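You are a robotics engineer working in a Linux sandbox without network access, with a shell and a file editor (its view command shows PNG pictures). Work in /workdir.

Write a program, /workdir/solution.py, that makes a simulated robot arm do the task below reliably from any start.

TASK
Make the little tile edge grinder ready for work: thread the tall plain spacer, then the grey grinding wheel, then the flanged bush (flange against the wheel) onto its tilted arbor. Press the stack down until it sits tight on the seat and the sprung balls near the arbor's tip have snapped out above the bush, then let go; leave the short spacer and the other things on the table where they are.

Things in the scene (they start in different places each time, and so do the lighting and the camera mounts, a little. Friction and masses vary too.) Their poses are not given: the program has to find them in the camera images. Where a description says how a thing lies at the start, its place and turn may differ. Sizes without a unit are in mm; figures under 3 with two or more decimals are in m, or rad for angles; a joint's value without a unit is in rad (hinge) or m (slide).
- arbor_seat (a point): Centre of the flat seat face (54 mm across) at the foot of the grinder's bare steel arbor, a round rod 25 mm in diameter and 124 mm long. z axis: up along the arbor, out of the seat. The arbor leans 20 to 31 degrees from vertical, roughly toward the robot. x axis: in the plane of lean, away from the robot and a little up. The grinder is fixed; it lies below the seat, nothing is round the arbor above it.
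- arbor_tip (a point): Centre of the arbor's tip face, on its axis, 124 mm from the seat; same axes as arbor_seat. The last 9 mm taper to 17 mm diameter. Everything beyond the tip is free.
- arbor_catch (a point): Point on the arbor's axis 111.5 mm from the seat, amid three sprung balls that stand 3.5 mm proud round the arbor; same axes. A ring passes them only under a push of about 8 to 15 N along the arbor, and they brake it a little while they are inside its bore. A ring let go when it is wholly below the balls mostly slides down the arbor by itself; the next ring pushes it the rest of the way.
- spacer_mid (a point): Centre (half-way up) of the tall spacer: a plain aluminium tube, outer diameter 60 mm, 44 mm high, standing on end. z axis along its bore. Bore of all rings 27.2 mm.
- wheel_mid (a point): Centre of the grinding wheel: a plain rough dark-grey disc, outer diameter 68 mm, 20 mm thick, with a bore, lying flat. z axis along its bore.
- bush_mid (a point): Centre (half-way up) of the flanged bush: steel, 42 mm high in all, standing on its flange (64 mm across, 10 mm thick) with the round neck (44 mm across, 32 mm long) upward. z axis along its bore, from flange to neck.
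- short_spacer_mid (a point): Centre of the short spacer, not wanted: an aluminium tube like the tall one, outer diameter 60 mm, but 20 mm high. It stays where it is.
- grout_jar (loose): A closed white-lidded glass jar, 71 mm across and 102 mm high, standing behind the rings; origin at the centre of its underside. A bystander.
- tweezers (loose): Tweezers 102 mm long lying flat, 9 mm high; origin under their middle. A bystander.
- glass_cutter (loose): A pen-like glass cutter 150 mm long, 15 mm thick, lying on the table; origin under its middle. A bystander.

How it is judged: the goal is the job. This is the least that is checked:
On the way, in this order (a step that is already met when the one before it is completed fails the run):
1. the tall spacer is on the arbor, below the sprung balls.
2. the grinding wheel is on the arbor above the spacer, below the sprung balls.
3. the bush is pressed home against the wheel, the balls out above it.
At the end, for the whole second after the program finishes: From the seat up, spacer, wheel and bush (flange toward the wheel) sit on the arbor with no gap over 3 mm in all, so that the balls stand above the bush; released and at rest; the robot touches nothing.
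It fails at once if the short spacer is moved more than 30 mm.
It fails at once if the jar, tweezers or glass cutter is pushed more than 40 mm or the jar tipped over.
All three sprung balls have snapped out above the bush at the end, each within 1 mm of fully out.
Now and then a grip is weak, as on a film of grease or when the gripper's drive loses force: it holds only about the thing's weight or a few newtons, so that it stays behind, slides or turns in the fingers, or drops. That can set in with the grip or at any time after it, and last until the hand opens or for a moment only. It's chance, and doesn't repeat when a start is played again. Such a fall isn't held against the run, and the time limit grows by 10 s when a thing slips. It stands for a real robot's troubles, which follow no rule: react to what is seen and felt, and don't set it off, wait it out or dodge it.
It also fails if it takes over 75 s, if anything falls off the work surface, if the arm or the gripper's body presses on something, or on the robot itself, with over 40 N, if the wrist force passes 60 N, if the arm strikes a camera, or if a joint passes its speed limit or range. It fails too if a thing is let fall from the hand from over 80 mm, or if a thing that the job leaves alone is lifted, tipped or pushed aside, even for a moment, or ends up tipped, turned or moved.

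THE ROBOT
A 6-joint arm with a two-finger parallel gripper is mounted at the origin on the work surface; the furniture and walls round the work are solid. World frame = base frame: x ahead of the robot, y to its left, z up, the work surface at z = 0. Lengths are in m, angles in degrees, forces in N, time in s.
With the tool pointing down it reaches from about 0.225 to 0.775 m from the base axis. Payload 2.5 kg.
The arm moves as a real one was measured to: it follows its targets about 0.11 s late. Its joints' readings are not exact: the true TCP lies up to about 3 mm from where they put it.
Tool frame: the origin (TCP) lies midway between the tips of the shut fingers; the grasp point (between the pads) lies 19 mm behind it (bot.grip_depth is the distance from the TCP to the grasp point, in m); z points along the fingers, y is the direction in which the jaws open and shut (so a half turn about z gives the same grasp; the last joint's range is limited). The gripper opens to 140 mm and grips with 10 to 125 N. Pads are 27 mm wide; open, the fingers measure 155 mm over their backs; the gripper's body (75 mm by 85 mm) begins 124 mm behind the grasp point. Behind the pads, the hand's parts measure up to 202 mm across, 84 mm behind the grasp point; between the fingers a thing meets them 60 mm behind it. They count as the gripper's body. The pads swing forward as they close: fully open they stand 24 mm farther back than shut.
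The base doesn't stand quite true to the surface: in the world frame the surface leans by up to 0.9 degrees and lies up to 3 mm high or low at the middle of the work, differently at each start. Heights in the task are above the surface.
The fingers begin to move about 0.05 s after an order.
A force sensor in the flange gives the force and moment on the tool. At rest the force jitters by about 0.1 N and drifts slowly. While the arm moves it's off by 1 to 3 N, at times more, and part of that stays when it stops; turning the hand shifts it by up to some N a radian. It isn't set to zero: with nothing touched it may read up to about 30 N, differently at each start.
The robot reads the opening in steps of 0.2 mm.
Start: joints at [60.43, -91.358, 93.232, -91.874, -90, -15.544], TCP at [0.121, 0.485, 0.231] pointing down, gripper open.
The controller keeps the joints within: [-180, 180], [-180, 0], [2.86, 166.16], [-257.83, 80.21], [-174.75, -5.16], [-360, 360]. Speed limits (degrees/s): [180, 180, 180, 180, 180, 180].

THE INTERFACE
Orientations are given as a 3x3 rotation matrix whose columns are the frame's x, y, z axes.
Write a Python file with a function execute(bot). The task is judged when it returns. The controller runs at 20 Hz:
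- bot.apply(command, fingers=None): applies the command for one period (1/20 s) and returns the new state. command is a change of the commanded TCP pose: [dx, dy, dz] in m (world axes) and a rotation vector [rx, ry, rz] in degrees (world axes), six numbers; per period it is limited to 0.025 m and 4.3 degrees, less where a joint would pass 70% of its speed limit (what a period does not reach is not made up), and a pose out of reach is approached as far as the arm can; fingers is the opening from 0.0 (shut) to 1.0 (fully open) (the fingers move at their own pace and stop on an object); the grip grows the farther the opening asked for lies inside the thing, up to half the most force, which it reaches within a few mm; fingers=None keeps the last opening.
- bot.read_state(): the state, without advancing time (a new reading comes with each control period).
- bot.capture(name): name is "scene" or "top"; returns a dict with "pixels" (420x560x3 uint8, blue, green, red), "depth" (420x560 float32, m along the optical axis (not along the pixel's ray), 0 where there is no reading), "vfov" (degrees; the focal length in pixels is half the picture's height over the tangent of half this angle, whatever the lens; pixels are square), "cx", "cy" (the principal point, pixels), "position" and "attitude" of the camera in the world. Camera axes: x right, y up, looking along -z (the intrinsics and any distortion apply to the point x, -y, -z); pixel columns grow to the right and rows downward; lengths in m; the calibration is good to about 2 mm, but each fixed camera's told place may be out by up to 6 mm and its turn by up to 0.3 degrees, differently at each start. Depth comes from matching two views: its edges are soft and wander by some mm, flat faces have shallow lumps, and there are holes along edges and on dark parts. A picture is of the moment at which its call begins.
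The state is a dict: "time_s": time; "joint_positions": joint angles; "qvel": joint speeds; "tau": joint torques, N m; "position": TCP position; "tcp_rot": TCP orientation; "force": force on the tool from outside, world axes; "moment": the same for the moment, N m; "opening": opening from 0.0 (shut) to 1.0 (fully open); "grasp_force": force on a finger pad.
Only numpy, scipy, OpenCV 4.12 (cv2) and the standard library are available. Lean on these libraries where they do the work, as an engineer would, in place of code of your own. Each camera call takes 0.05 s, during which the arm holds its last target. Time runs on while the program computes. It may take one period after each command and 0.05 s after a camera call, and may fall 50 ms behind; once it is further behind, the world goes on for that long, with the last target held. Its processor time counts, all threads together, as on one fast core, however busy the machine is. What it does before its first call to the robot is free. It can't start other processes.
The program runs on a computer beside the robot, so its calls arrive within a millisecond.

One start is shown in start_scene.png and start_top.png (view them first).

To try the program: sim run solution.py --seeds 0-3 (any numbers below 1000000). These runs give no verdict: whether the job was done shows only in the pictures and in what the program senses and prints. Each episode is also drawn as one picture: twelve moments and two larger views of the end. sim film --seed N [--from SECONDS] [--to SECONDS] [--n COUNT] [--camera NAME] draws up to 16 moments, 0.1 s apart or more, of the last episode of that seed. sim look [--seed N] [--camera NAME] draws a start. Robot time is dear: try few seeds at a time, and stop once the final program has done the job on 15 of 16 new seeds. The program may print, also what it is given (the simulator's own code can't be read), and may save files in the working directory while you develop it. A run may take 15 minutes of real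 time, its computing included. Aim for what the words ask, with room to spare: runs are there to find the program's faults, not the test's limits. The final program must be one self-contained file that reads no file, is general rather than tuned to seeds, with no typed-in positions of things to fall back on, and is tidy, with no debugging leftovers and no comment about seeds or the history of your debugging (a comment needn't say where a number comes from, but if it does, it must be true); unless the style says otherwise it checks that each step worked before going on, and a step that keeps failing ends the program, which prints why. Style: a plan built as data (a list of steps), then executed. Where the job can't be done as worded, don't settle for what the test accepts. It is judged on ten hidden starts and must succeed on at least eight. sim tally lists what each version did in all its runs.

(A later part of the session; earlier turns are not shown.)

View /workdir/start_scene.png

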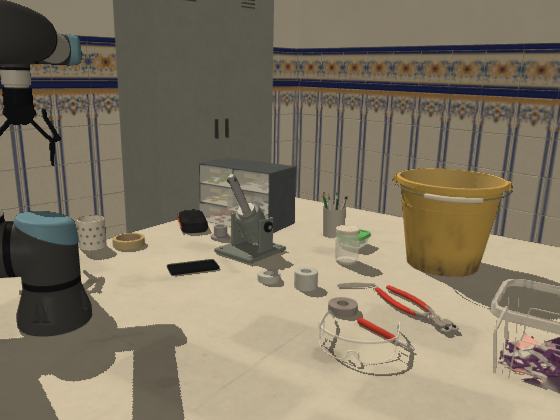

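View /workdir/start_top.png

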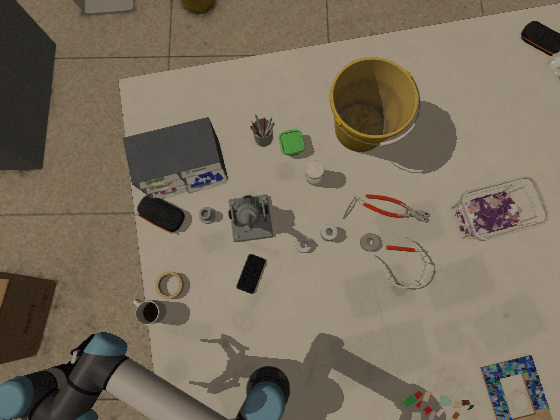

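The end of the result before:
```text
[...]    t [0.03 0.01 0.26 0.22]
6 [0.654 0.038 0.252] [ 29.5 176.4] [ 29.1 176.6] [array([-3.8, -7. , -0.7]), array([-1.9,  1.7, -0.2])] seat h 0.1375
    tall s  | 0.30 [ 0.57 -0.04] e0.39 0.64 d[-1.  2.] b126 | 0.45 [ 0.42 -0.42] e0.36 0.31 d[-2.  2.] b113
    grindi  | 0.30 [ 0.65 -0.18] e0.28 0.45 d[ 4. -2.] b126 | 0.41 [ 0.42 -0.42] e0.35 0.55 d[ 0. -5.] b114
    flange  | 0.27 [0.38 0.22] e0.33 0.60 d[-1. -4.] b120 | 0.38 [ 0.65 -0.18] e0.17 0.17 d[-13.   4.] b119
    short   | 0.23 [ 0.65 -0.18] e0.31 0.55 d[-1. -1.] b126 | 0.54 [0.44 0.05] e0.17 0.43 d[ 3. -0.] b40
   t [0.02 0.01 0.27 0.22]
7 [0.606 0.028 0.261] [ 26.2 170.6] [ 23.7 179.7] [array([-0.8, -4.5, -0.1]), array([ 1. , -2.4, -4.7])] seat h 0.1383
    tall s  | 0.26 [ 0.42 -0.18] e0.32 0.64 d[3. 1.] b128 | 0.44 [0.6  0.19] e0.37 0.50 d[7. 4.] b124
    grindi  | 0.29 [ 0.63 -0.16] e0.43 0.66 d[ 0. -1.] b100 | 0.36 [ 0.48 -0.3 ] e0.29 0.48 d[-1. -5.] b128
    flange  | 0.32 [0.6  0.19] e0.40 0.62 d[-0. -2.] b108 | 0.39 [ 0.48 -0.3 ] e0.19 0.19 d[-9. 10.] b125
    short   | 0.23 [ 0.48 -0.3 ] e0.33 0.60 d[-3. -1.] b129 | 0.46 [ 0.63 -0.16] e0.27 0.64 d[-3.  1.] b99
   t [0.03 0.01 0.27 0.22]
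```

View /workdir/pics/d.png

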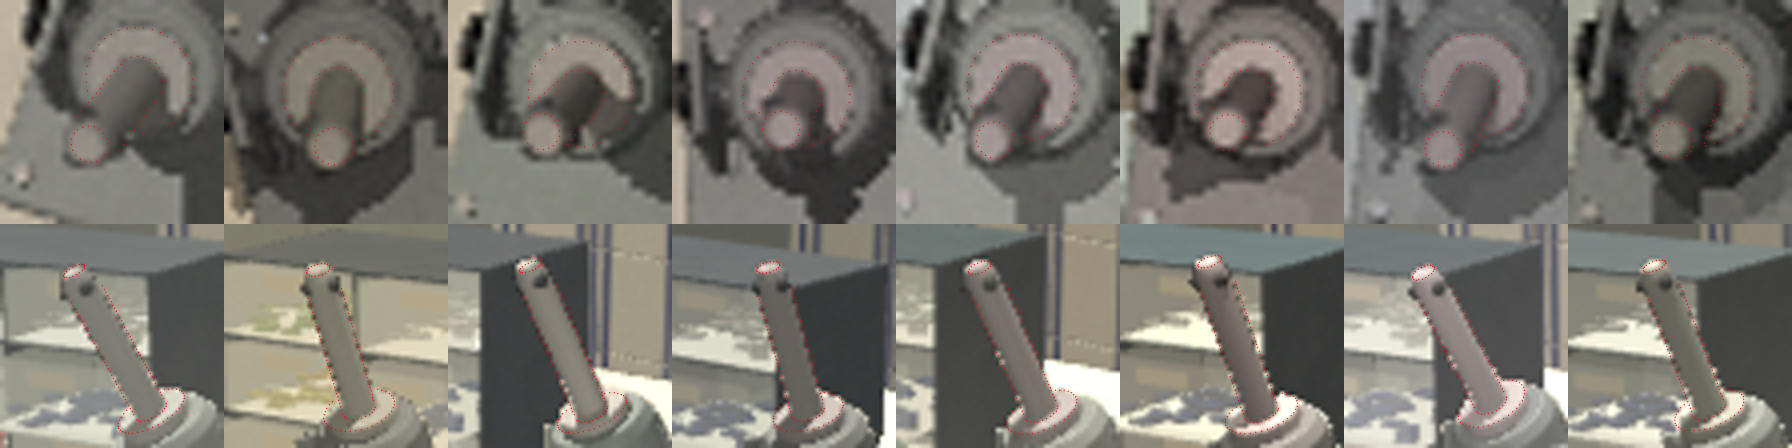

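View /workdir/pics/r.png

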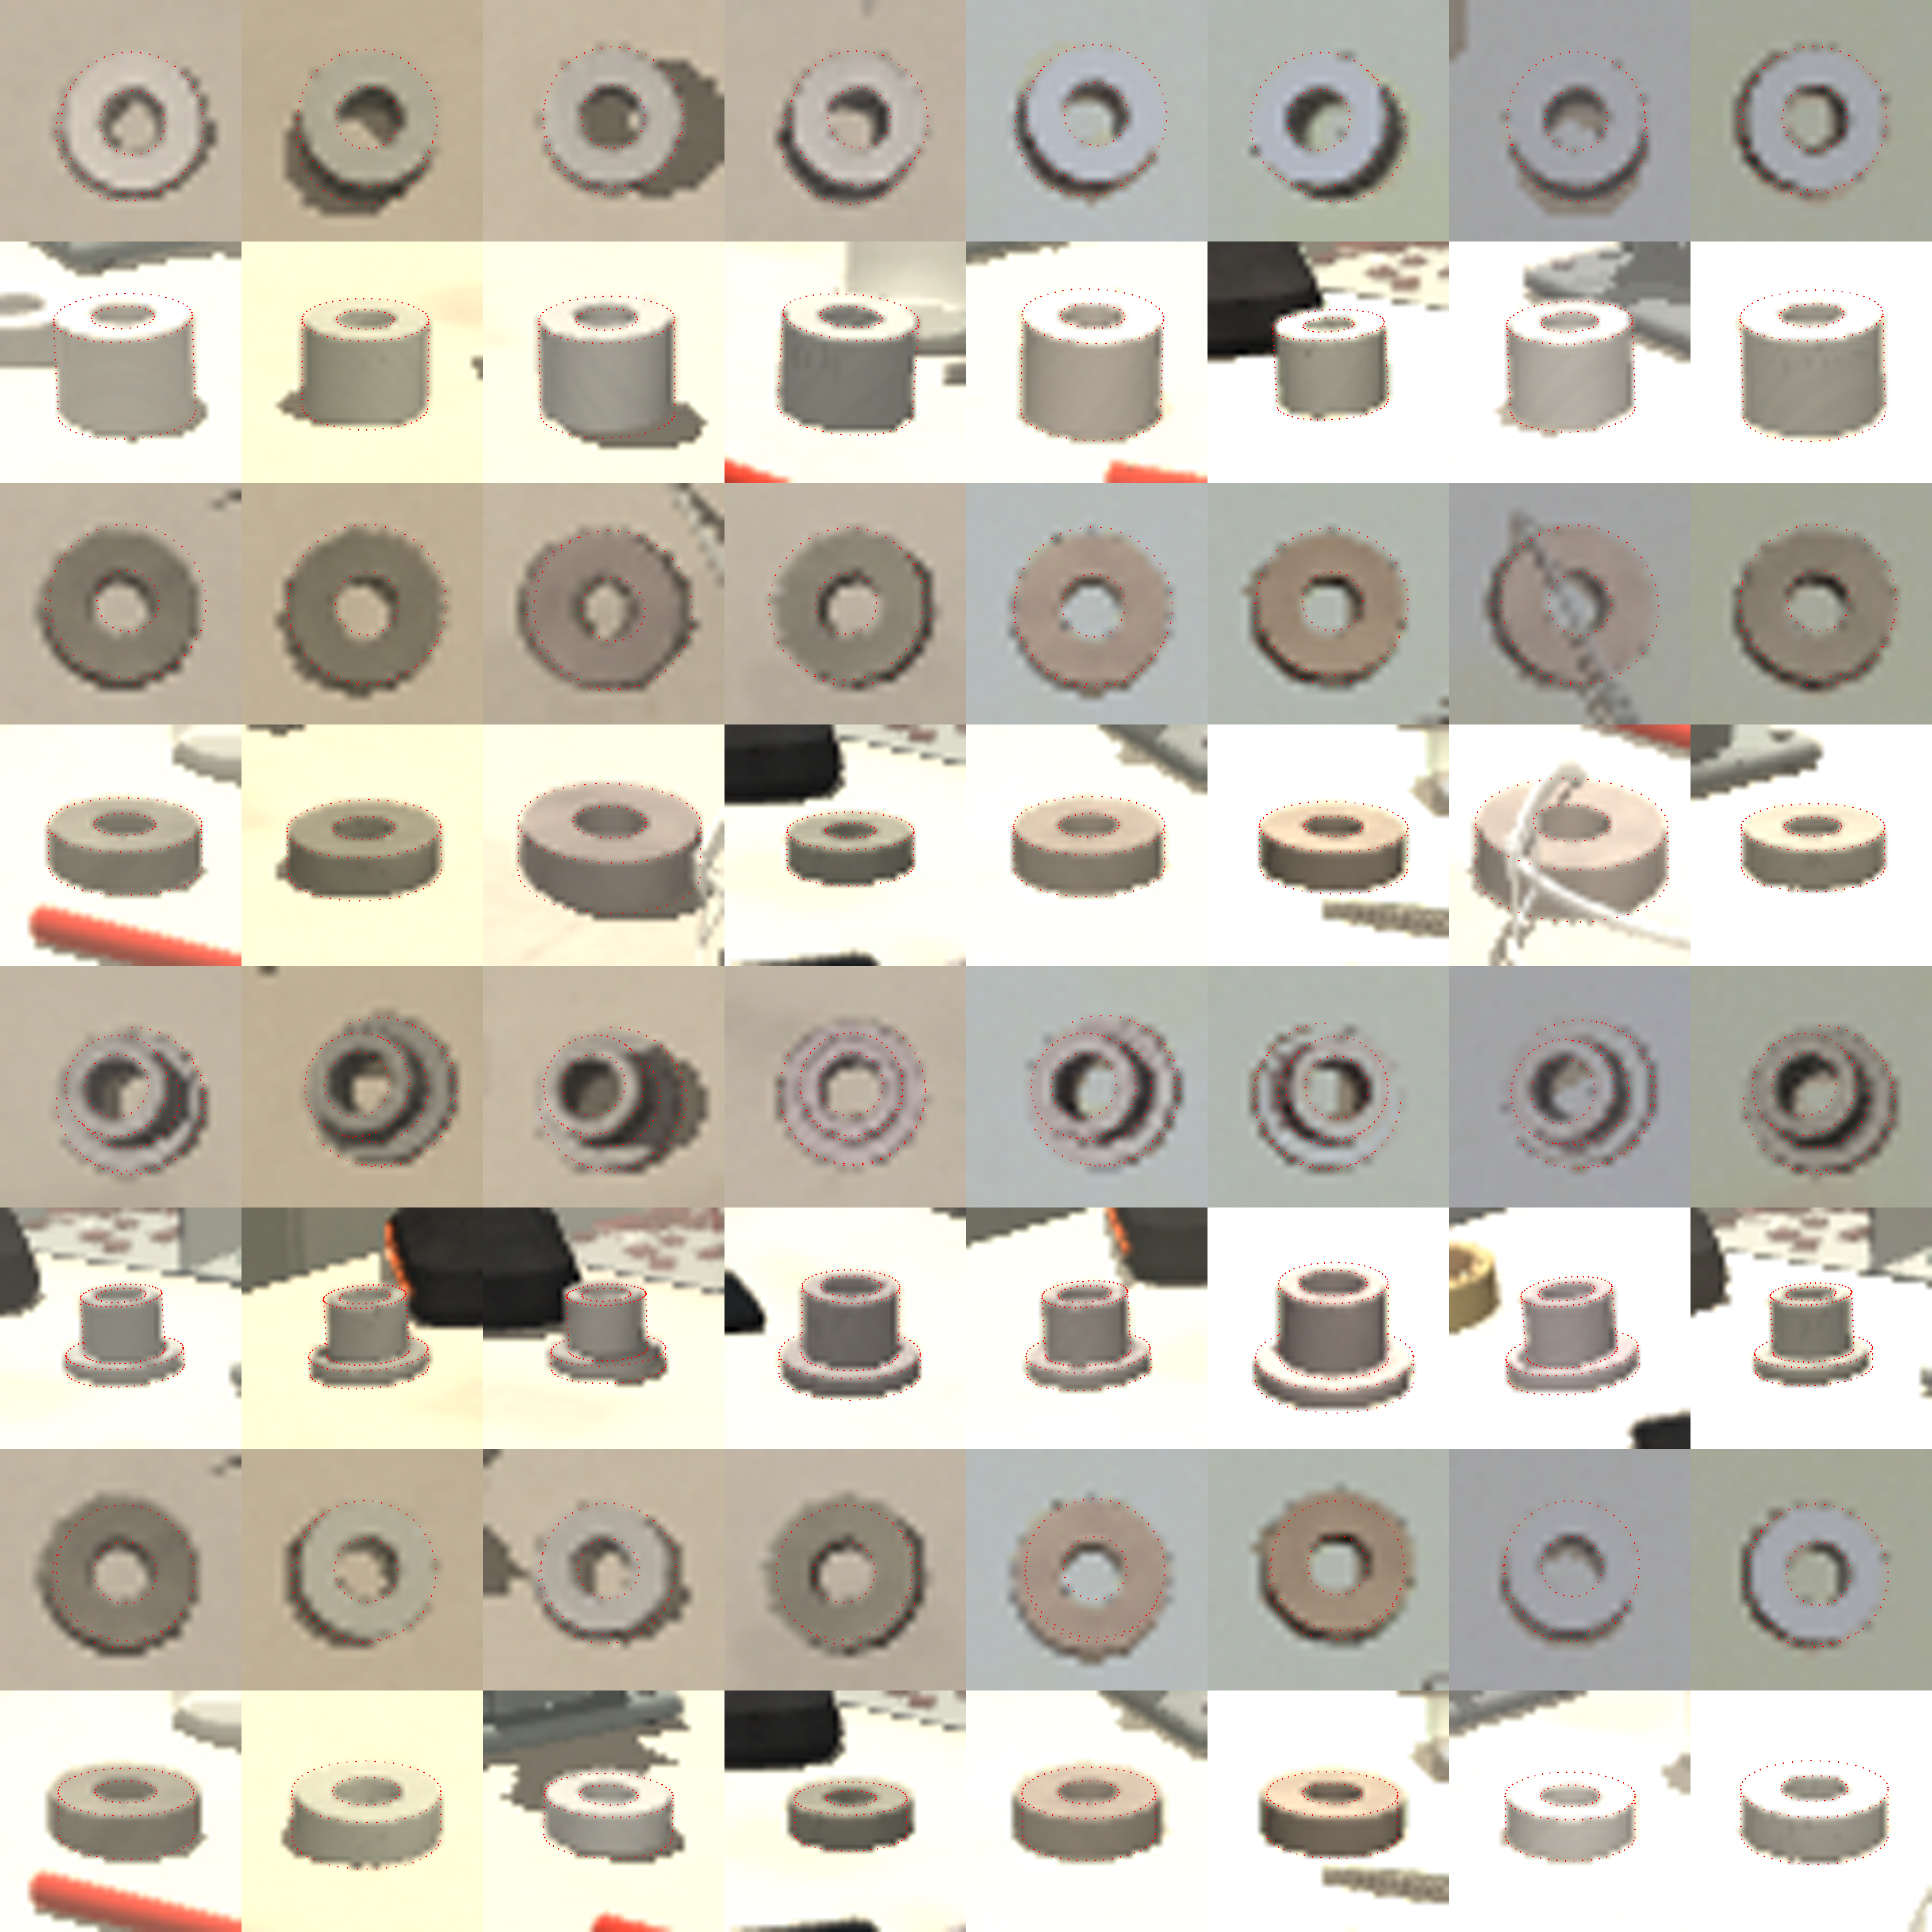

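```bash
cd /workdir; cat > p_arm.py <<'E'


# ---------------------------------------------------------------- moving

FULL_OPENING = 140 * MM
TOP_SPEED = 0.45
TOP_TURN_RATE = np.radians(80)


def tool_frame(axis, jaw):
    """The hand pointing down an axis, its jaws opening as nearly as may be along `jaw`."""
    y = unit(across(jaw, axis))
    return np.column_stack([np.cross(y, -axis), y, -axis])


def turn_between(start, end):
    return Rotation.from_matrix(end @ start.T).as_rotvec()


def turned(turn, thing):
    return Rotation.from_rotvec(turn).as_matrix() @ thing


class Arm:
    """Keeps the commanded pose and the zero of the force sensor."""

    def __init__(self, bot):
        self.bot = bot
        self.state = bot.read_state()
        self.target, self.frame = self.position, self.state["tcp_rot"]
        self.force_zero, self.moment_zero = self.state["force"], self.state["moment"]

    @property
    def position(self):
        return self.state["position"]

    @property
    def force(self):
        return self.state["force"] - self.force_zero

    @property
    def moment(self):
        return self.state["moment"] - self.moment_zero

    @property
    def opening(self):
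        return self.state["opening"] * FULL_OPENING

    def step(self, shift=np.zeros(3), turn=np.zeros(3), opening=None):
        fingers = None if opening is None else float(np.clip(opening / FULL_OPENING, 0, 1))
        self.state = self.bot.apply(np.r_[shift, np.degrees(turn)], fingers)
        self.target, self.frame = self.target + shift, turned(turn, self.frame)

    def hold(self, periods, opening=None):
        states = []
        for _ in range(periods):
            self.step(opening=opening)
            states.append(self.state)
        return states

    def tare(self):
        states = self.hold(3)
        self.force_zero, self.moment_zero = (np.mean([s[key] for s in states], 0) for key in ("force", "moment"))

    def move(self, *poses, speed=TOP_SPEED, opening=None, watch=lambda: None):
        """Passes smoothly through (position, frame) poses and comes to rest at the last."""
        for _ in range(3):
            start = self.frame
            corners = np.array([np.r_[p, turn_between(start, f)] for p, f in ((self.target, start), *poses)])
            legs = np.diff(corners, axis=0)
            durations = np.maximum(np.linalg.norm(legs[:, :3], axis=1) / speed,
                                   np.linalg.norm(legs[:, 3:], axis=1) / TOP_TURN_RATE)
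            times = np.r_[0, np.cumsum(durations + 1e-6)]
            ticks = np.linspace(0, times[-1], int(times[-1] / PERIOD) + 2)
            steps = np.diff([np.interp(ticks, times, column) for column in corners.T])
            path = corners[0] + np.cumsum([np.convolve(row, np.array([1, 2, 3, 3, 2, 1]) / 12) for row in steps], 1).T
            for pose in path:
                self.step(pose[:3] - self.target, turn_between(self.frame, turned(pose[3:], start)), opening)
                watch()
            self.hold(4)
            if (np.linalg.norm(self.target - self.position) < 0.8 * MM
                    and np.linalg.norm(turn_between(self.frame, self.state["tcp_rot"])) < np.radians(0.3)):
                return
            # What the controller clips off a command is lost: go on from where the arm really is.
            self.hold(2)
            self.target, self.frame, poses = self.position, self.state["tcp_rot"], poses[-1:]
        raise StepFailed("the arm does not reach its target")
E
cat > p_log.py <<'E'

import pickle
class _Log:
    def __init__(s,bot): s.b=bot; s.rows=[]; s.shots=[]; s.tag=''; s.grip_depth=bot.grip_depth; s.cmd=bot.read_state()['position'].copy(); s.f=1
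    def apply(s,c,fingers=None):
        import sys
        st=s.b.apply(c,fingers); s.cmd=s.cmd+c[:3]; s.f=s.f if fingers is None else fingers
        fr=sys._getframe(2); names=[]
        while fr and len(names)<3 and fr.f_code.co_name!='execute': names.append(fr.f_code.co_name); fr=fr.f_back
        s.rows.append(dict(st,cmd=s.cmd,fingers=s.f,tag=s.tag+'/'.join(names[::-1]))); return st
    def read_state(s): return s.b.read_state()
    def capture(s,n):
        c=s.b.capture(n); s.shots.append((s.b.read_state()['time_s'],n,c)); return c
_execute=execute
def execute(bot):
    b=_Log(bot)
    try: _execute(b)
    finally:
        k=int(abs([c for t,n,c in b.shots if n=='top'][0]['position'][0])*1e6)%100000
        print('log',k,'t',round(bot.read_state()['time_s'],2))
        pickle.dump((b.rows,b.shots),open('/workdir/data/l%d.pkl'%k,'wb'))
E
cat > x1.py <<'E'
def execute(bot):
    arm=Arm(bot)
    top,side=[View([bot.capture(n) for _ in range(4)]) for n in('top','scene')]
    tb=fit_table(top);tips,a=fit_arbor((top,side),*find_rod(top,side,tb))
    tip=np.mean(tips,0);tip[2]=tips[1][2]
    print(tips,a)
    j=unit(np.cross(a,UP)); 
    if j@arm.frame[:,1]<0:j=-j
    F=tool_frame(a,turned(a*np.pi/4,j))
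    arm.move((arm.target+UP*.12,arm.frame),(tip+a*.07,F),opening=.07)
    for ang in(45,-45):
      F=tool_frame(a,turned(a*np.radians(ang),j));y=F[:,1]
      for dep in((.025,.065) if ang>0 else (.065,.025)):
        arm.move((tip-a*dep,F),speed=.15,opening=.06);arm.hold(6,.05);arm.tare();bot.tag='pinch'
        w=.05
        for k in range(45):
            f=arm.force@y
            if abs(f)<6:w=max(w-.001,.021)
            arm.step(y*np.clip(f*.00003,-.0006,.0006),opening=w)
        bot.tag='stiff'
        print(ang,dep,(arm.position-tip)@y,arm.force,arm.moment,arm.opening)
        if ang>0:
          for s in(1,-1):
            for k in range(4):arm.step(y*s*.0001)
            arm.hold(5)
        bot.tag='';arm.hold(8,.06)
    arm.move((tip+a*.012,F),speed=.15);arm.hold(15,0);arm.tare();bot.tag='touch'
    for k in range(100):
        arm.step(-a*.0003)
        if arm.force@a>2.5:break
    arm.hold(6);print((arm.position-tip)@a)
    arm.move((tip+a*.03,F))
E
cat p_vision.py p_arm.py x1.py p_log.py > exp.py; sim run exp.py --seeds 2
cat > show.py <<'E'
import pickle,sys,numpy as np
np.set_printoptions(suppress=True,linewidth=200,formatter={'float':lambda x:'%6.1f'%x})
rows,_=pickle.load(open(f'data/l{sys.argv[1]}.pkl','rb'))
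a,b=float(sys.argv[2]),float(sys.argv[3]);st=int(sys.argv[4]) if len(sys.argv)>4 else 1
rows=[r for r in rows if a<=r['time_s']<=b];r0=rows[0];R=r0['tcp_rot']
for r in rows[::st]:
    print('%.2f'%r['time_s'],'c',(r['cmd']-r0['cmd'])@R*1e3,'p',(r['position']-r0['position'])@R*1e3,'F',(r['force']-r0['force'])@R,'Mcm',(r['moment']-r0['moment'])@R*100,'%.1f %.1f g%.1f'%(r['fingers']*140,r['opening']*140,r['grasp_force']),r['tag'][-18:])
E
```

```text
seed 2: ran (26.37 s, 0.37 s of it while the program computed)
  peaks (forces smoothed over 0.04 s; joint_speed as a share of its limit): {'wrist_N': 12.22, 'joint_speed': 0.43}
  printed:
    [array([ 0.65896203, -0.0203253 ,  0.25365249]), array([ 0.65932755, -0.01095849,  0.24972025])] [-0.41056516  0.09048763  0.90733028]
    45 0.025 0.0035016189625061236 [-4.4788513  -1.11627909  4.58501566] [-0.75954749  0.43946522 -0.4807476 ] 0.022575999999999995
    45 0.065 0.0036255511764124336 [-3.12455645 -0.77366148  2.27708483] [-2.15224502 -0.70548446 -1.08278028] 0.023903999999999998
    -45 0.065 0.0063377838210846305 [-6.31122331 -2.90052401 -1.21337526] [-0.1015284   0.46690985 -0.04291196] 0.024568
    -45 0.025 0.006438416290364159 [-5.56939637 -1.7521151   0.4715778 ] [-0.59416078  1.4466298  -0.39140308] 0.024568
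    0.005932030391850689
    log 26812 t 25.07
seed 2 drawn, picture: /workdir/pics/film_9_2.png
1 run
```

```bash
cd /workdir; python3 show.py 26812 4.6 9.6; echo; python3 show.py 26812 22.6 24.8
```

View /workdir/pics/film_9_2.png

```text
4.62 c [   0.0    0.0    0.0] p [   0.0    0.0    0.0] F [   0.0    0.0    0.0] Mcm [   0.0    0.0    0.0] 50.0 50.0 g0.0 tare/hold
4.67 c [   0.0    0.0    0.0] p [  -0.0   -0.0    0.0] F [  -0.0   -0.1   -0.0] Mcm [   0.1    0.1    0.6] 49.0 50.0 g0.0 pinch
4.72 c [  -0.0   -0.0   -0.0] p [   0.0    0.0   -0.0] F [  -0.0    0.0   -0.0] Mcm [  -0.2    0.0    0.1] 48.0 49.0 g0.0 pinch
4.77 c [   0.0    0.0    0.0] p [   0.0    0.0   -0.0] F [  -0.0   -0.4   -0.2] Mcm [  -0.3   -0.3    0.1] 47.0 48.0 g0.0 pinch
4.82 c [  -0.0   -0.0   -0.0] p [  -0.0   -0.0    0.0] F [  -0.0   -0.1   -0.1] Mcm [   0.5   -0.6    0.1] 46.0 47.0 g0.0 pinch
4.87 c [  -0.0   -0.0   -0.0] p [   0.0   -0.0   -0.0] F [  -0.1   -0.1   -0.0] Mcm [  -0.3   -0.7    0.9] 45.0 46.0 g0.0 pinch
4.92 c [  -0.0   -0.0   -0.0] p [  -0.0    0.0   -0.0] F [   0.1   -0.0   -0.0] Mcm [  -0.1   -0.3    0.2] 44.0 45.0 g0.0 pinch
4.97 c [  -0.0   -0.0   -0.0] p [  -0.0   -0.0    0.0] F [   0.2    0.0   -0.0] Mcm [   0.1   -0.0    0.1] 43.0 44.0 g0.0 pinch
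5.02 c [  -0.0   -0.0   -0.0] p [  -0.0    0.0   -0.0] F [   0.1   -0.5    0.1] Mcm [   0.4   -0.3    0.3] 42.0 43.0 g0.0 pinch
5.07 c [  -0.0   -0.0   -0.0] p [   0.0   -0.0   -0.0] F [  -0.5   -0.1   -0.1] Mcm [   0.1   -0.2    0.3] 41.0 42.0 g0.0 pinch
5.12 c [  -0.0   -0.0   -0.0] p [   0.0   -0.0   -0.0] F [  -0.3    0.1   -0.1] Mcm [  -0.0    0.2   -1.2] 40.0 41.0 g0.0 pinch
5.17 c [  -0.0   -0.0   -0.0] p [  -0.0   -0.0   -0.0] F [  -0.2   -0.0    0.1] Mcm [  -0.4   -0.1    0.2] 39.0 40.0 g0.0 pinch
5.22 c [  -0.0   -0.0   -0.0] p [  -0.0   -0.0    0.0] F [  -0.4   -0.4   -0.2] Mcm [   0.5   -0.8   -0.8] 38.0 39.0 g0.0 pinch
5.27 c [  -0.0   -0.0   -0.0] p [   0.0   -0.0   -0.0] F [  -0.0    0.1    0.2] Mcm [   0.2   -1.3    0.2] 37.0 38.0 g0.0 pinch
5.32 c [  -0.0   -0.0   -0.0] p [   0.0   -0.0    0.0] F [   0.2   -0.1    0.2] Mcm [   0.3   -0.5   -0.4] 36.0 37.0 g0.0 pinch
5.37 c [  -0.0   -0.0   -0.0] p [   0.0   -0.0   -0.0] F [  -0.1   -0.3    0.1] Mcm [   0.1    0.2   -0.5] 35.0 36.0 g0.0 pinch
5.42 c [  -0.0   -0.0   -0.0] p [   0.0   -0.0   -0.0] F [  -0.2   -0.3   -0.2] Mcm [  -0.1   -0.8    0.4] 34.0 35.0 g0.0 pinch
5.47 c [  -0.0   -0.1   -0.0] p [   0.0   -0.0   -0.0] F [   0.1   -0.1   -0.2] Mcm [   1.3   -0.8    0.7] 33.0 34.0 g0.0 pinch
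5.52 c [  -0.0   -0.1   -0.0] p [  -0.0   -0.0    0.0] F [   0.0    0.1   -0.4] Mcm [  -5.9   -0.7   -0.2] 32.0 33.0 g0.1 pinch
5.57 c [  -0.0   -0.1   -0.0] p [   0.0    0.2   -0.1] F [   0.0    1.9    0.6] Mcm [ -65.9    2.6   -1.4] 31.0 32.0 g1.0 pinch
5.62 c [   0.0    0.0    0.0] p [   0.0    0.5   -0.2] F [   0.1    3.8    1.5] Mcm [-135.6   17.5   -2.5] 30.0 31.0 g2.0 pinch
5.67 c [   0.0    0.1    0.0] p [  -0.0    0.9   -0.2] F [   0.5    5.9    2.8] Mcm [-203.5   32.3   -5.5] 29.0 30.2 g3.0 pinch
5.72 c [   0.0    0.3    0.0] p [  -0.0    1.3   -0.2] F [   0.8    7.8    3.4] Mcm [-268.5   45.1   -7.3] 28.0 29.2 g4.0 pinch
5.77 c [   0.0    0.5    0.0] p [  -0.0    1.6   -0.3] F [   1.0    9.8    4.0] Mcm [-323.4   57.6   -9.4] 28.0 28.2 g4.8 pinch
5.82 c [   0.0    0.8    0.0] p [  -0.0    1.7   -0.3] F [   0.9    8.2    3.1] Mcm [-283.8   45.0   -8.0] 28.0 28.2 g4.3 pinch
5.87 c [   0.0    1.1    0.0] p [  -0.0    1.8   -0.3] F [   0.3    6.9    1.9] Mcm [-240.1   32.2   -5.1] 28.0 28.2 g3.9 pinch
5.92 c [   0.0    1.3    0.0] p [  -0.0    1.9   -0.2] F [   0.1    5.2    0.9] Mcm [-195.9   18.9   -4.0] 28.0 28.2 g3.7 pinch
5.97 c [   0.0    1.4    0.0] p [  -0.0    2.0   -0.2] F [  -0.4    4.1    0.2] Mcm [-156.9    7.7   -2.5] 27.0 28.2 g3.5 pinch
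6.02 c [   0.0    1.6    0.0] p [  -0.0    2.2   -0.3] F [  -0.3    4.2    0.1] Mcm [-170.3    8.0   -0.1] 26.0 27.4 g7.6 pinch
6.07 c [   0.0    1.7    0.0] p [   0.0    2.5   -0.3] F [   0.2    5.3    0.6] Mcm [-207.9   18.5    3.3] 25.0 26.4 g10.0 pinch
6.12 c [   0.0    1.9    0.0] p [   0.0    2.8   -0.4] F [   0.4    6.2    1.3] Mcm [-248.8   24.7    2.2] 24.0 25.6 g12.2 pinch
6.17 c [   0.0    2.0    0.0] p [   0.0    3.1   -0.4] F [   0.8    7.6    2.0] Mcm [-286.8   31.7    2.8] 24.0 24.6 g14.5 pinch
6.22 c [   0.0    2.3    0.0] p [   0.0    3.2   -0.4] F [   0.5    6.7    1.0] Mcm [-249.8   20.2    4.3] 24.0 24.6 g14.3 pinch
6.27 c [   0.0    2.5    0.0] p [   0.0    3.3   -0.4] F [   0.4    5.6    0.1] Mcm [-211.4    9.5    5.6] 24.0 24.6 g14.1 pinch
6.32 c [   0.0    2.6    0.0] p [   0.0    3.3   -0.4] F [  -0.3    4.5   -0.5] Mcm [-172.7   -3.2    7.0] 23.0 24.6 g14.0 pinch
6.37 c [   0.0    2.8    0.0] p [   0.0    3.4   -0.4] F [  -0.9    3.0   -2.2] Mcm [-134.5  -30.5    7.1] 22.0 23.9 g22.8 pinch
6.42 c [   0.0    2.9    0.0] p [   0.0    3.5   -0.5] F [  -1.7    1.7   -3.6] Mcm [ -97.3  -56.5    7.3] 21.0 23.2 g32.9 pinch
6.47 c [   0.0    2.9    0.0] p [   0.0    3.5   -0.6] F [  -2.7    0.4   -5.3] Mcm [ -65.0  -80.7    9.1] 21.0 22.6 g43.7 pinch
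6.52 c [   0.0    2.9    0.0] p [   0.0    3.5   -0.6] F [  -3.2   -0.2   -6.0] Mcm [ -52.2  -86.6    8.7] 21.0 22.6 g43.8 pinch
6.57 c [   0.0    2.9    0.0] p [   0.0    3.5   -0.6] F [  -3.0   -0.5   -6.0] Mcm [ -47.0  -89.5    8.9] 21.0 22.6 g43.8 pinch
6.62 c [   0.0    2.9    0.0] p [   0.0    3.5   -0.6] F [  -3.1   -0.3   -6.1] Mcm [ -45.9  -89.5    8.7] 21.0 22.6 g43.8 pinch
6.67 c [   0.0    2.9    0.0] p [   0.0    3.5   -0.6] F [  -3.1   -0.2   -6.0] Mcm [ -47.2  -89.9    8.8] 21.0 22.6 g43.8 pinch
6.72 c [   0.0    2.9    0.0] p [   0.0    3.5   -0.6] F [  -2.7   -0.1   -5.9] Mcm [ -48.5  -88.2    8.7] 21.0 22.6 g43.8 pinch
6.77 c [   0.0    2.9    0.0] p [   0.0    3.5   -0.5] F [  -2.9   -0.2   -5.6] Mcm [ -48.9  -88.9    9.0] 21.0 22.6 g43.8 pinch
6.82 c [   0.0    2.9    0.0] p [   0.0    3.5   -0.6] F [  -2.7   -0.2   -5.9] Mcm [ -49.4  -87.2    9.3] 21.0 22.6 g43.8 pinch
6.87 c [   0.0    2.9    0.0] p [   0.0    3.5   -0.6] F [  -2.9    0.1   -5.9] Mcm [ -49.1  -86.9    8.6] 21.0 22.6 g43.8 pinch
6.92 c [   0.0    3.0    0.0] p [   0.0    3.5   -0.6] F [  -2.6   -0.0   -5.9] Mcm [ -48.5  -87.1    8.9] 21.0 22.6 g43.8 stiff
6.97 c [   0.0    3.1    0.0] p [   0.0    3.5   -0.6] F [  -3.1   -0.4   -6.1] Mcm [ -38.0  -92.5    9.4] 21.0 22.6 g43.8 stiff
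7.02 c [   0.0    3.2    0.0] p [   0.0    3.5   -0.6] F [  -3.1   -0.8   -6.9] Mcm [ -21.0  -98.7    9.4] 21.0 22.6 g43.9 stiff
7.07 c [   0.0    3.3    0.0] p [   0.0    3.6   -0.5] F [  -3.5   -1.4   -7.0] Mcm [  -1.7 -105.2   10.2] 21.0 22.6 g43.9 stiff
7.12 c [   0.0    3.3    0.0] p [   0.0    3.6   -0.5] F [  -3.7   -2.1   -7.6] Mcm [  17.1 -112.2   10.7] 21.0 22.6 g44.0 stiffhold
7.17 c [   0.0    3.3    0.0] p [   0.0    3.6   -0.5] F [  -3.8   -2.5   -7.6] Mcm [  24.0 -115.3   10.8] 21.0 22.6 g44.0 stiffhold
7.22 c [   0.0    3.3    0.0] p [   0.0    3.6   -0.5] F [  -3.6   -2.7   -7.8] Mcm [  26.9 -117.1   10.7] 21.0 22.6 g44.0 stiffhold
7.27 c [   0.0    3.3    0.0] p [   0.0    3.6   -0.5] F [  -3.8   -2.7   -7.9] Mcm [  26.6 -116.1   11.2] 21.0 22.6 g44.0 stiffhold
7.32 c [   0.0    3.3    0.0] p [   0.0    3.6   -0.5] F [  -4.3   -2.8   -7.9] Mcm [  26.3 -116.7   10.7] 21.0 22.6 g44.0 stiffhold
7.37 c [   0.0    3.2    0.0] p [   0.0    3.6   -0.5] F [  -3.9   -2.6   -8.0] Mcm [  25.4 -116.8   10.8] 21.0 22.6 g44.1 stiff
7.42 c [   0.0    3.1    0.0] p [   0.0    3.6   -0.6] F [  -3.5   -2.1   -7.2] Mcm [  14.5 -110.6   10.7] 21.0 22.6 g44.1 stiff
7.47 c [   0.0    3.0    0.0] p [   0.1    3.5   -0.6] F [  -3.5   -1.9   -7.3] Mcm [   2.9 -103.6    9.9] 21.0 22.6 g44.0 stiff
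7.52 c [   0.0    2.9    0.0] p [   0.1    3.5   -0.6] F [  -3.3   -1.3   -6.6] Mcm [ -15.4  -96.3   10.1] 21.0 22.6 g44.0 stiff
7.57 c [   0.0    2.9    0.0] p [   0.1    3.5   -0.6] F [  -3.2   -0.8   -6.5] Mcm [ -34.9  -92.4   10.3] 21.0 22.6 g43.9 stiffhold
7.62 c [   0.0    2.9    0.0] p [   0.1    3.5   -0.6] F [  -3.1   -0.3   -6.1] Mcm [ -41.6  -88.2    9.2] 21.0 22.6 g43.9 stiffhold
7.67 c [   0.0    2.9    0.0] p [   0.1    3.5   -0.6] F [  -3.0   -0.5   -6.3] Mcm [ -44.0  -87.6   10.0] 21.0 22.6 g43.9 stiffhold
7.72 c [   0.0    2.9    0.0] p [   0.1    3.5   -0.6] F [  -2.9   -0.5   -6.0] Mcm [ -44.6  -86.2    9.5] 21.0 22.6 g43.9 stiffhold
7.77 c [   0.0    2.9    0.0] p [   0.0    3.5   -0.6] F [  -3.0   -0.4   -6.0] Mcm [ -44.1  -86.7    8.9] 21.0 22.6 g43.9 stiffhold
7.82 c [   0.0    2.9    0.0] p [   0.1    3.5   -0.6] F [  -2.7   -0.3   -6.2] Mcm [ -44.3  -86.4    8.9] 60.0 22.6 g43.9 hold
7.87 c [   0.0    2.9    0.0] p [  -0.1    2.7   -0.0] F [  -0.5   -1.5    0.6] Mcm [  12.2    5.5    0.9] 60.0 32.5 g0.0 hold
7.92 c [   0.0    2.9    0.0] p [  -0.0    2.9    0.0] F [  -1.0   -0.6    0.1] Mcm [  -0.2    0.4    0.6] 60.0 45.0 g0.0 hold
7.97 c [   0.0    2.9    0.0] p [  -0.0    2.9   -0.0] F [  -0.6   -0.4    0.2] Mcm [   0.1    0.6    1.4] 60.0 57.4 g0.0 hold
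8.02 c [   0.0    2.9    0.0] p [   0.0    2.9   -0.0] F [  -0.9   -0.5    0.2] Mcm [   0.4    0.1    1.3] 60.0 59.9 g0.0 hold
8.07 c [   0.0    2.9    0.0] p [   0.0    2.9   -0.0] F [  -0.6   -0.8    0.2] Mcm [   0.2    0.4    0.8] 60.0 59.9 g0.0 hold
8.12 c [   0.0    2.9    0.0] p [  -0.0    2.9    0.0] F [  -0.7   -0.9    0.2] Mcm [  -0.2    0.3    0.6] 60.0 59.9 g0.0 hold
8.17 c [   0.0    2.9    0.0] p [   0.0    2.9   -0.0] F [  -0.7   -0.4    0.4] Mcm [   0.2    0.9    1.4] 60.0 59.9 g0.0 hold
8.22 c [   0.0    2.8    0.6] p [   0.0    2.9    0.0] F [  -0.8   -0.5    0.2] Mcm [  -0.0    0.5    0.8] 60.0 59.9 g0.0 move
8.27 c [   0.0    2.7    2.2] p [   0.0    2.9    0.2] F [  -0.9   -0.9   -0.2] Mcm [   0.3    0.7    1.8] 60.0 59.9 g0.0 move
8.32 c [  -0.0    2.5    5.6] p [   0.1    2.9    1.0] F [  -0.6   -0.5   -0.0] Mcm [  -0.2    0.1    0.2] 60.0 59.9 g0.0 move
8.37 c [  -0.0    2.1   10.6] p [   0.2    2.8    2.8] F [  -0.7   -0.9   -0.9] Mcm [  -1.8    0.8    0.9] 60.0 59.9 g0.0 move
8.42 c [  -0.0    1.7   16.7] p [   0.2    2.6    6.2] F [  -0.2    0.0    0.1] Mcm [   0.3   -0.3    0.5] 60.0 59.9 g0.0 move
8.47 c [  -0.0    1.2   23.3] p [   0.2    2.2   10.8] F [  -0.3    0.1    0.0] Mcm [   0.0   -0.3    1.2] 60.0 59.9 g0.0 move
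8.52 c [  -0.0    0.8   29.4] p [   0.2    1.9   16.5] F [  -1.0   -0.5   -0.1] Mcm [  -0.7    0.9    1.4] 60.0 59.9 g0.0 move
8.57 c [  -0.0    0.4   34.4] p [   0.1    1.3   22.6] F [  -0.9   -0.5    0.8] Mcm [   0.2    1.1    1.3] 60.0 59.9 g0.0 move
8.62 c [  -0.0    0.2   37.8] p [  -0.0    0.9   28.4] F [  -1.5   -0.4    1.0] Mcm [   0.5    0.0    2.1] 60.0 59.9 g0.0 move
8.67 c [  -0.0    0.0   39.4] p [  -0.1    0.5   33.1] F [  -0.1   -0.7    1.0] Mcm [   0.1    0.7    0.5] 60.0 59.9 g0.0 move
8.72 c [  -0.0   -0.0   40.0] p [  -0.2    0.1   36.5] F [  -0.9   -0.8    1.8] Mcm [   1.1    0.7    2.2] 60.0 59.9 g0.0 move
8.77 c [  -0.0   -0.0   40.0] p [  -0.2   -0.0   38.5] F [  -1.2   -0.7    1.5] Mcm [   1.0    1.0    1.3] 60.0 59.9 g0.0 move/hold
8.82 c [  -0.0   -0.0   40.0] p [  -0.2   -0.1   39.5] F [  -0.4    0.1    1.1] Mcm [   1.3    0.1    0.7] 60.0 59.9 g0.0 move/hold
8.87 c [  -0.0   -0.0   40.0] p [  -0.1   -0.1   39.9] F [  -0.0   -0.3    0.1] Mcm [   0.3    0.3    1.4] 60.0 59.9 g0.0 move/hold
8.92 c [  -0.0   -0.0   40.0] p [  -0.1   -0.0   40.0] F [  -0.5   -0.1    0.6] Mcm [   0.2    0.5   -0.4] 60.0 59.9 g0.0 move/hold
8.97 c [  -0.0   -0.0   40.0] p [  -0.0   -0.0   40.0] F [  -0.2   -0.3    0.7] Mcm [   1.1   -0.0   -0.2] 50.0 59.9 g0.0 hold
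9.02 c [  -0.0   -0.0   40.0] p [  -0.0   -0.0   40.0] F [  -0.2   -0.2    0.5] Mcm [   0.7   -0.9    0.6] 50.0 51.3 g0.0 hold
9.07 c [  -0.0   -0.0   40.0] p [  -0.0   -0.0   40.0] F [  -0.3   -0.1    0.6] Mcm [   0.8   -0.2   -0.0] 50.0 50.0 g0.0 hold
9.12 c [  -0.0   -0.0   40.0] p [  -0.0   -0.0   40.0] F [   0.1   -0.3    0.1] Mcm [   0.6   -1.0   -0.2] 50.0 50.0 g0.0 hold
9.17 c [  -0.0   -0.0   40.0] p [  -0.0    0.0   40.0] F [  -0.2   -0.4    0.4] Mcm [   1.1   -0.1    1.0] 50.0 50.0 g0.0 hold
9.22 c [  -0.0   -0.0   40.0] p [  -0.0    0.0   40.0] F [  -0.1   -0.5    0.6] Mcm [   1.1   -0.4   -0.9] 50.0 50.0 g0.0 hold
9.27 c [  -0.0   -0.0   40.0] p [  -0.0   -0.0   40.0] F [  -0.1   -0.3    0.3] Mcm [   0.5    0.1    0.0] 50.0 50.0 g0.0 tare/hold
9.32 c [  -0.0   -0.0   40.0] p [   0.0    0.0   40.0] F [  -0.4   -0.4    0.5] Mcm [   0.7   -0.4    0.2] 50.0 50.0 g0.0 tare/hold
9.37 c [  -0.0   -0.0   40.0] p [  -0.0    0.0   40.0] F [  -0.3   -0.7    0.7] Mcm [   1.9    0.3    0.6] 50.0 50.0 g0.0 tare/hold
9.42 c [  -0.0   -0.0   40.0] p [  -0.0    0.0   40.0] F [  -0.6   -0.4    0.6] Mcm [   0.8    0.5    0.5] 49.0 50.0 g0.0 pinch
9.47 c [  -0.0   -0.0   40.0] p [   0.0    0.0   40.0] F [  -0.2   -0.5    0.5] Mcm [   1.2   -0.1   -0.0] 48.0 49.0 g0.0 pinch
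9.52 c [  -0.0   -0.0   40.0] p [  -0.0   -0.0   40.0] F [  -0.2   -0.4    0.1] Mcm [   0.8    0.3    0.3] 47.0 48.0 g0.0 pinch
9.57 c [  -0.0   -0.0   40.0] p [   0.0   -0.0   40.0] F [   0.1   -0.4    0.4] Mcm [   0.8    0.5    0.1] 46.0 47.0 g0.0 pinch

22.62 c [   0.0    0.0    0.0] p [   0.0    0.0    0.0] F [   0.0    0.0    0.0] Mcm [   0.0    0.0    0.0] 0.0 0.0 g0.0 hold
22.67 c [   0.0    0.0    0.0] p [   0.0    0.0    0.0] F [  -0.4   -0.0   -0.1] Mcm [  -1.3    0.2   -0.1] 0.0 0.0 g0.0 hold
22.72 c [   0.0    0.0    0.0] p [  -0.0   -0.0    0.0] F [  -0.4   -0.2    0.4] Mcm [  -0.5    0.4    0.2] 0.0 0.0 g0.0 hold
22.77 c [   0.0    0.0    0.0] p [  -0.0   -0.0    0.0] F [   0.1    0.2   -0.1] Mcm [  -0.7    0.7   -0.1] 0.0 0.0 g0.0 hold
22.82 c [   0.0    0.0    0.0] p [  -0.0    0.0    0.0] F [   0.0   -0.1   -0.4] Mcm [  -1.1    0.7   -0.1] 0.0 0.0 g0.0 hold
22.87 c [   0.0    0.0    0.0] p [  -0.0   -0.0    0.0] F [  -0.0   -0.1    0.0] Mcm [  -1.1    0.1   -0.3] 0.0 0.0 g0.0 hold
22.92 c [   0.0    0.0    0.0] p [  -0.0   -0.0    0.0] F [  -0.3   -0.0   -0.3] Mcm [  -0.9    0.0    1.0] 0.0 0.0 g0.0 hold
22.97 c [   0.0    0.0    0.0] p [   0.0    0.0    0.0] F [  -0.0    0.1   -0.1] Mcm [  -0.3    1.1    0.5] 0.0 0.0 g0.0 hold
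23.02 c [   0.0    0.0    0.0] p [  -0.0   -0.0    0.0] F [  -0.2   -0.2   -0.2] Mcm [  -0.3    0.1   -0.4] 0.0 0.0 g0.0 tare/hold
23.07 c [   0.0    0.0    0.0] p [  -0.0   -0.0    0.0] F [  -0.3    0.0   -0.1] Mcm [  -0.6    0.4    0.4] 0.0 0.0 g0.0 tare/hold
23.12 c [   0.0    0.0    0.0] p [  -0.0   -0.0    0.0] F [  -0.1    0.2   -0.1] Mcm [  -0.7    0.1    0.0] 0.0 0.0 g0.0 tare/hold
23.17 c [  -0.0    0.0    0.3] p [  -0.0   -0.0    0.0] F [   0.0    0.2   -0.0] Mcm [  -0.7    0.3    0.1] 0.0 0.0 g0.0 touch
23.22 c [  -0.0    0.0    0.6] p [   0.0   -0.0    0.1] F [  -0.3   -0.2   -0.2] Mcm [  -0.6   -0.3    0.4] 0.0 0.0 g0.0 touch
23.27 c [  -0.0    0.0    0.9] p [   0.0   -0.0    0.3] F [  -0.2   -0.0   -0.1] Mcm [  -0.9    0.4    0.6] 0.0 0.0 g0.0 touch
23.32 c [  -0.0    0.0    1.2] p [   0.0   -0.0    0.6] F [  -0.2    0.1   -0.4] Mcm [  -1.0    0.9    0.4] 0.0 0.0 g0.0 touch
23.37 c [  -0.0    0.0    1.5] p [  -0.0   -0.0    0.9] F [  -0.5   -0.2   -1.0] Mcm [   0.2    0.6    0.7] 0.0 0.0 g0.0 touch
23.42 c [  -0.0    0.0    1.8] p [  -0.0   -0.0    1.2] F [  -0.5    0.4   -0.5] Mcm [  -0.8    0.4    0.0] 0.0 0.0 g0.0 touch
23.47 c [  -0.0    0.0    2.1] p [  -0.0   -0.0    1.5] F [  -0.1    0.7   -0.5] Mcm [  -0.9   -0.5   -0.6] 0.0 0.0 g0.0 touch
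23.52 c [  -0.0    0.0    2.4] p [  -0.0   -0.0    1.8] F [  -0.1    0.6   -0.7] Mcm [  -1.4    0.1   -0.2] 0.0 0.0 g0.0 touch
23.57 c [  -0.0    0.0    2.7] p [  -0.0    0.0    2.1] F [   0.3    0.5   -0.6] Mcm [  -1.6   -0.1   -0.1] 0.0 0.0 g0.0 touch
23.62 c [  -0.0    0.0    3.0] p [  -0.0   -0.0    2.4] F [  -0.0    0.3   -0.5] Mcm [  -1.2   -0.8   -0.3] 0.0 0.0 g0.0 touch
23.67 c [  -0.0    0.0    3.3] p [  -0.0   -0.0    2.7] F [  -0.3    0.6   -0.6] Mcm [  -1.8    0.5   -0.4] 0.0 0.0 g0.0 touch
23.72 c [  -0.0    0.0    3.6] p [  -0.0   -0.0    3.0] F [  -0.1    0.8   -0.9] Mcm [  -0.9   -0.5   -0.1] 0.0 0.0 g0.0 touch
23.77 c [  -0.0    0.0    3.9] p [   0.0    0.0    3.3] F [  -0.2    0.7   -1.1] Mcm [  -1.7   -0.2   -0.1] 0.0 0.0 g0.0 touch
23.82 c [  -0.0    0.0    4.2] p [  -0.0   -0.0    3.6] F [   0.2    0.7   -1.0] Mcm [  -1.8   -0.5   -0.1] 0.0 0.0 g0.0 touch
23.87 c [  -0.0    0.0    4.5] p [  -0.0    0.0    3.9] F [   0.5    0.3   -1.0] Mcm [  -2.4    0.0   -0.7] 0.0 0.0 g0.0 touch
23.92 c [  -0.0    0.0    4.8] p [   0.0    0.0    4.2] F [   0.3    0.6   -1.3] Mcm [  -1.9    0.4    0.3] 0.0 0.0 g0.0 touch
23.97 c [  -0.0    0.0    5.1] p [  -0.0   -0.0    4.5] F [  -0.1    0.5   -0.6] Mcm [  -2.4    0.8   -0.4] 0.0 0.0 g0.0 touch
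24.02 c [  -0.0    0.0    5.4] p [  -0.0   -0.0    4.8] F [  -0.0    0.1   -0.8] Mcm [  -1.8   -0.1   -0.0] 0.0 0.0 g0.0 touch
24.07 c [  -0.0    0.0    5.7] p [   0.0    0.0    5.1] F [  -0.0    0.3   -0.8] Mcm [  -2.3    0.2    0.1] 0.0 0.0 g0.0 touch
24.12 c [  -0.0    0.0    6.0] p [  -0.0   -0.0    5.4] F [   0.1    0.0   -0.8] Mcm [  -1.6   -0.0   -0.7] 0.0 0.0 g0.0 touch
24.17 c [  -0.0    0.0    6.3] p [   0.0    0.0    5.7] F [   0.1   -0.2   -0.7] Mcm [  -2.0    0.6    0.3] 0.0 0.0 g0.0 touch
24.22 c [  -0.0    0.0    6.6] p [  -0.0   -0.0    6.0] F [  -0.5    0.2   -3.6] Mcm [ -19.4  -14.4    0.5] 0.0 0.0 g1.6 touch
24.27 c [  -0.0    0.0    6.6] p [   0.0   -0.1    6.1] F [  -2.3    2.2   -7.8] Mcm [ -83.7  -71.1    2.0] 0.0 0.0 g3.7 touchhold
24.32 c [  -0.0    0.0    6.6] p [   0.0   -0.1    6.1] F [  -2.4    3.0   -9.0] Mcm [-105.8  -85.9    1.6] 0.0 0.0 g4.2 touchhold
24.37 c [  -0.0    0.0    6.6] p [   0.0   -0.1    6.1] F [  -2.5    2.9   -9.2] Mcm [-112.1  -88.3    1.5] 0.0 0.0 g4.3 touchhold
24.42 c [  -0.0    0.0    6.6] p [   0.0   -0.1    6.1] F [  -2.4    3.1   -9.4] Mcm [-111.9  -89.9    1.6] 0.0 0.0 g4.3 touchhold
24.47 c [  -0.0    0.0    6.6] p [   0.0   -0.1    6.1] F [  -2.4    3.2   -9.2] Mcm [-112.7  -90.6    2.1] 0.0 0.0 g4.3 touchhold
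24.52 c [  -0.0    0.0    6.6] p [   0.0   -0.1    6.1] F [  -2.7    3.1   -9.4] Mcm [-113.4  -89.9    2.1] 0.0 0.0 g4.3 touchhold
24.57 c [  -0.0    0.0    5.6] p [   0.0   -0.1    6.1] F [  -2.3    2.5   -8.3] Mcm [ -99.6  -77.2    1.2] 0.0 0.0 g3.8 touchmove
24.62 c [  -0.0    0.0    2.5] p [  -0.0   -0.0    5.8] F [   0.4   -0.1   -0.1] Mcm [  -3.7    0.4   -0.7] 0.0 0.0 g0.0 touchmove
24.67 c [   0.0   -0.0   -2.6] p [  -0.1    0.1    4.6] F [   1.1    0.7    0.9] Mcm [  -1.1   -0.9   -2.2] 0.0 0.0 g0.0 touchmove
24.72 c [   0.0   -0.0   -8.8] p [  -0.2    0.2    1.7] F [   0.1    1.2    1.2] Mcm [  -0.3   -0.3   -0.3] 0.0 0.0 g0.0 touchmove
24.77 c [   0.0   -0.0  -13.9] p [  -0.1    0.2   -2.8] F [  -0.7    0.6    0.6] Mcm [  -0.8    0.3    0.2] 0.0 0.0 g0.0 touchmove
```

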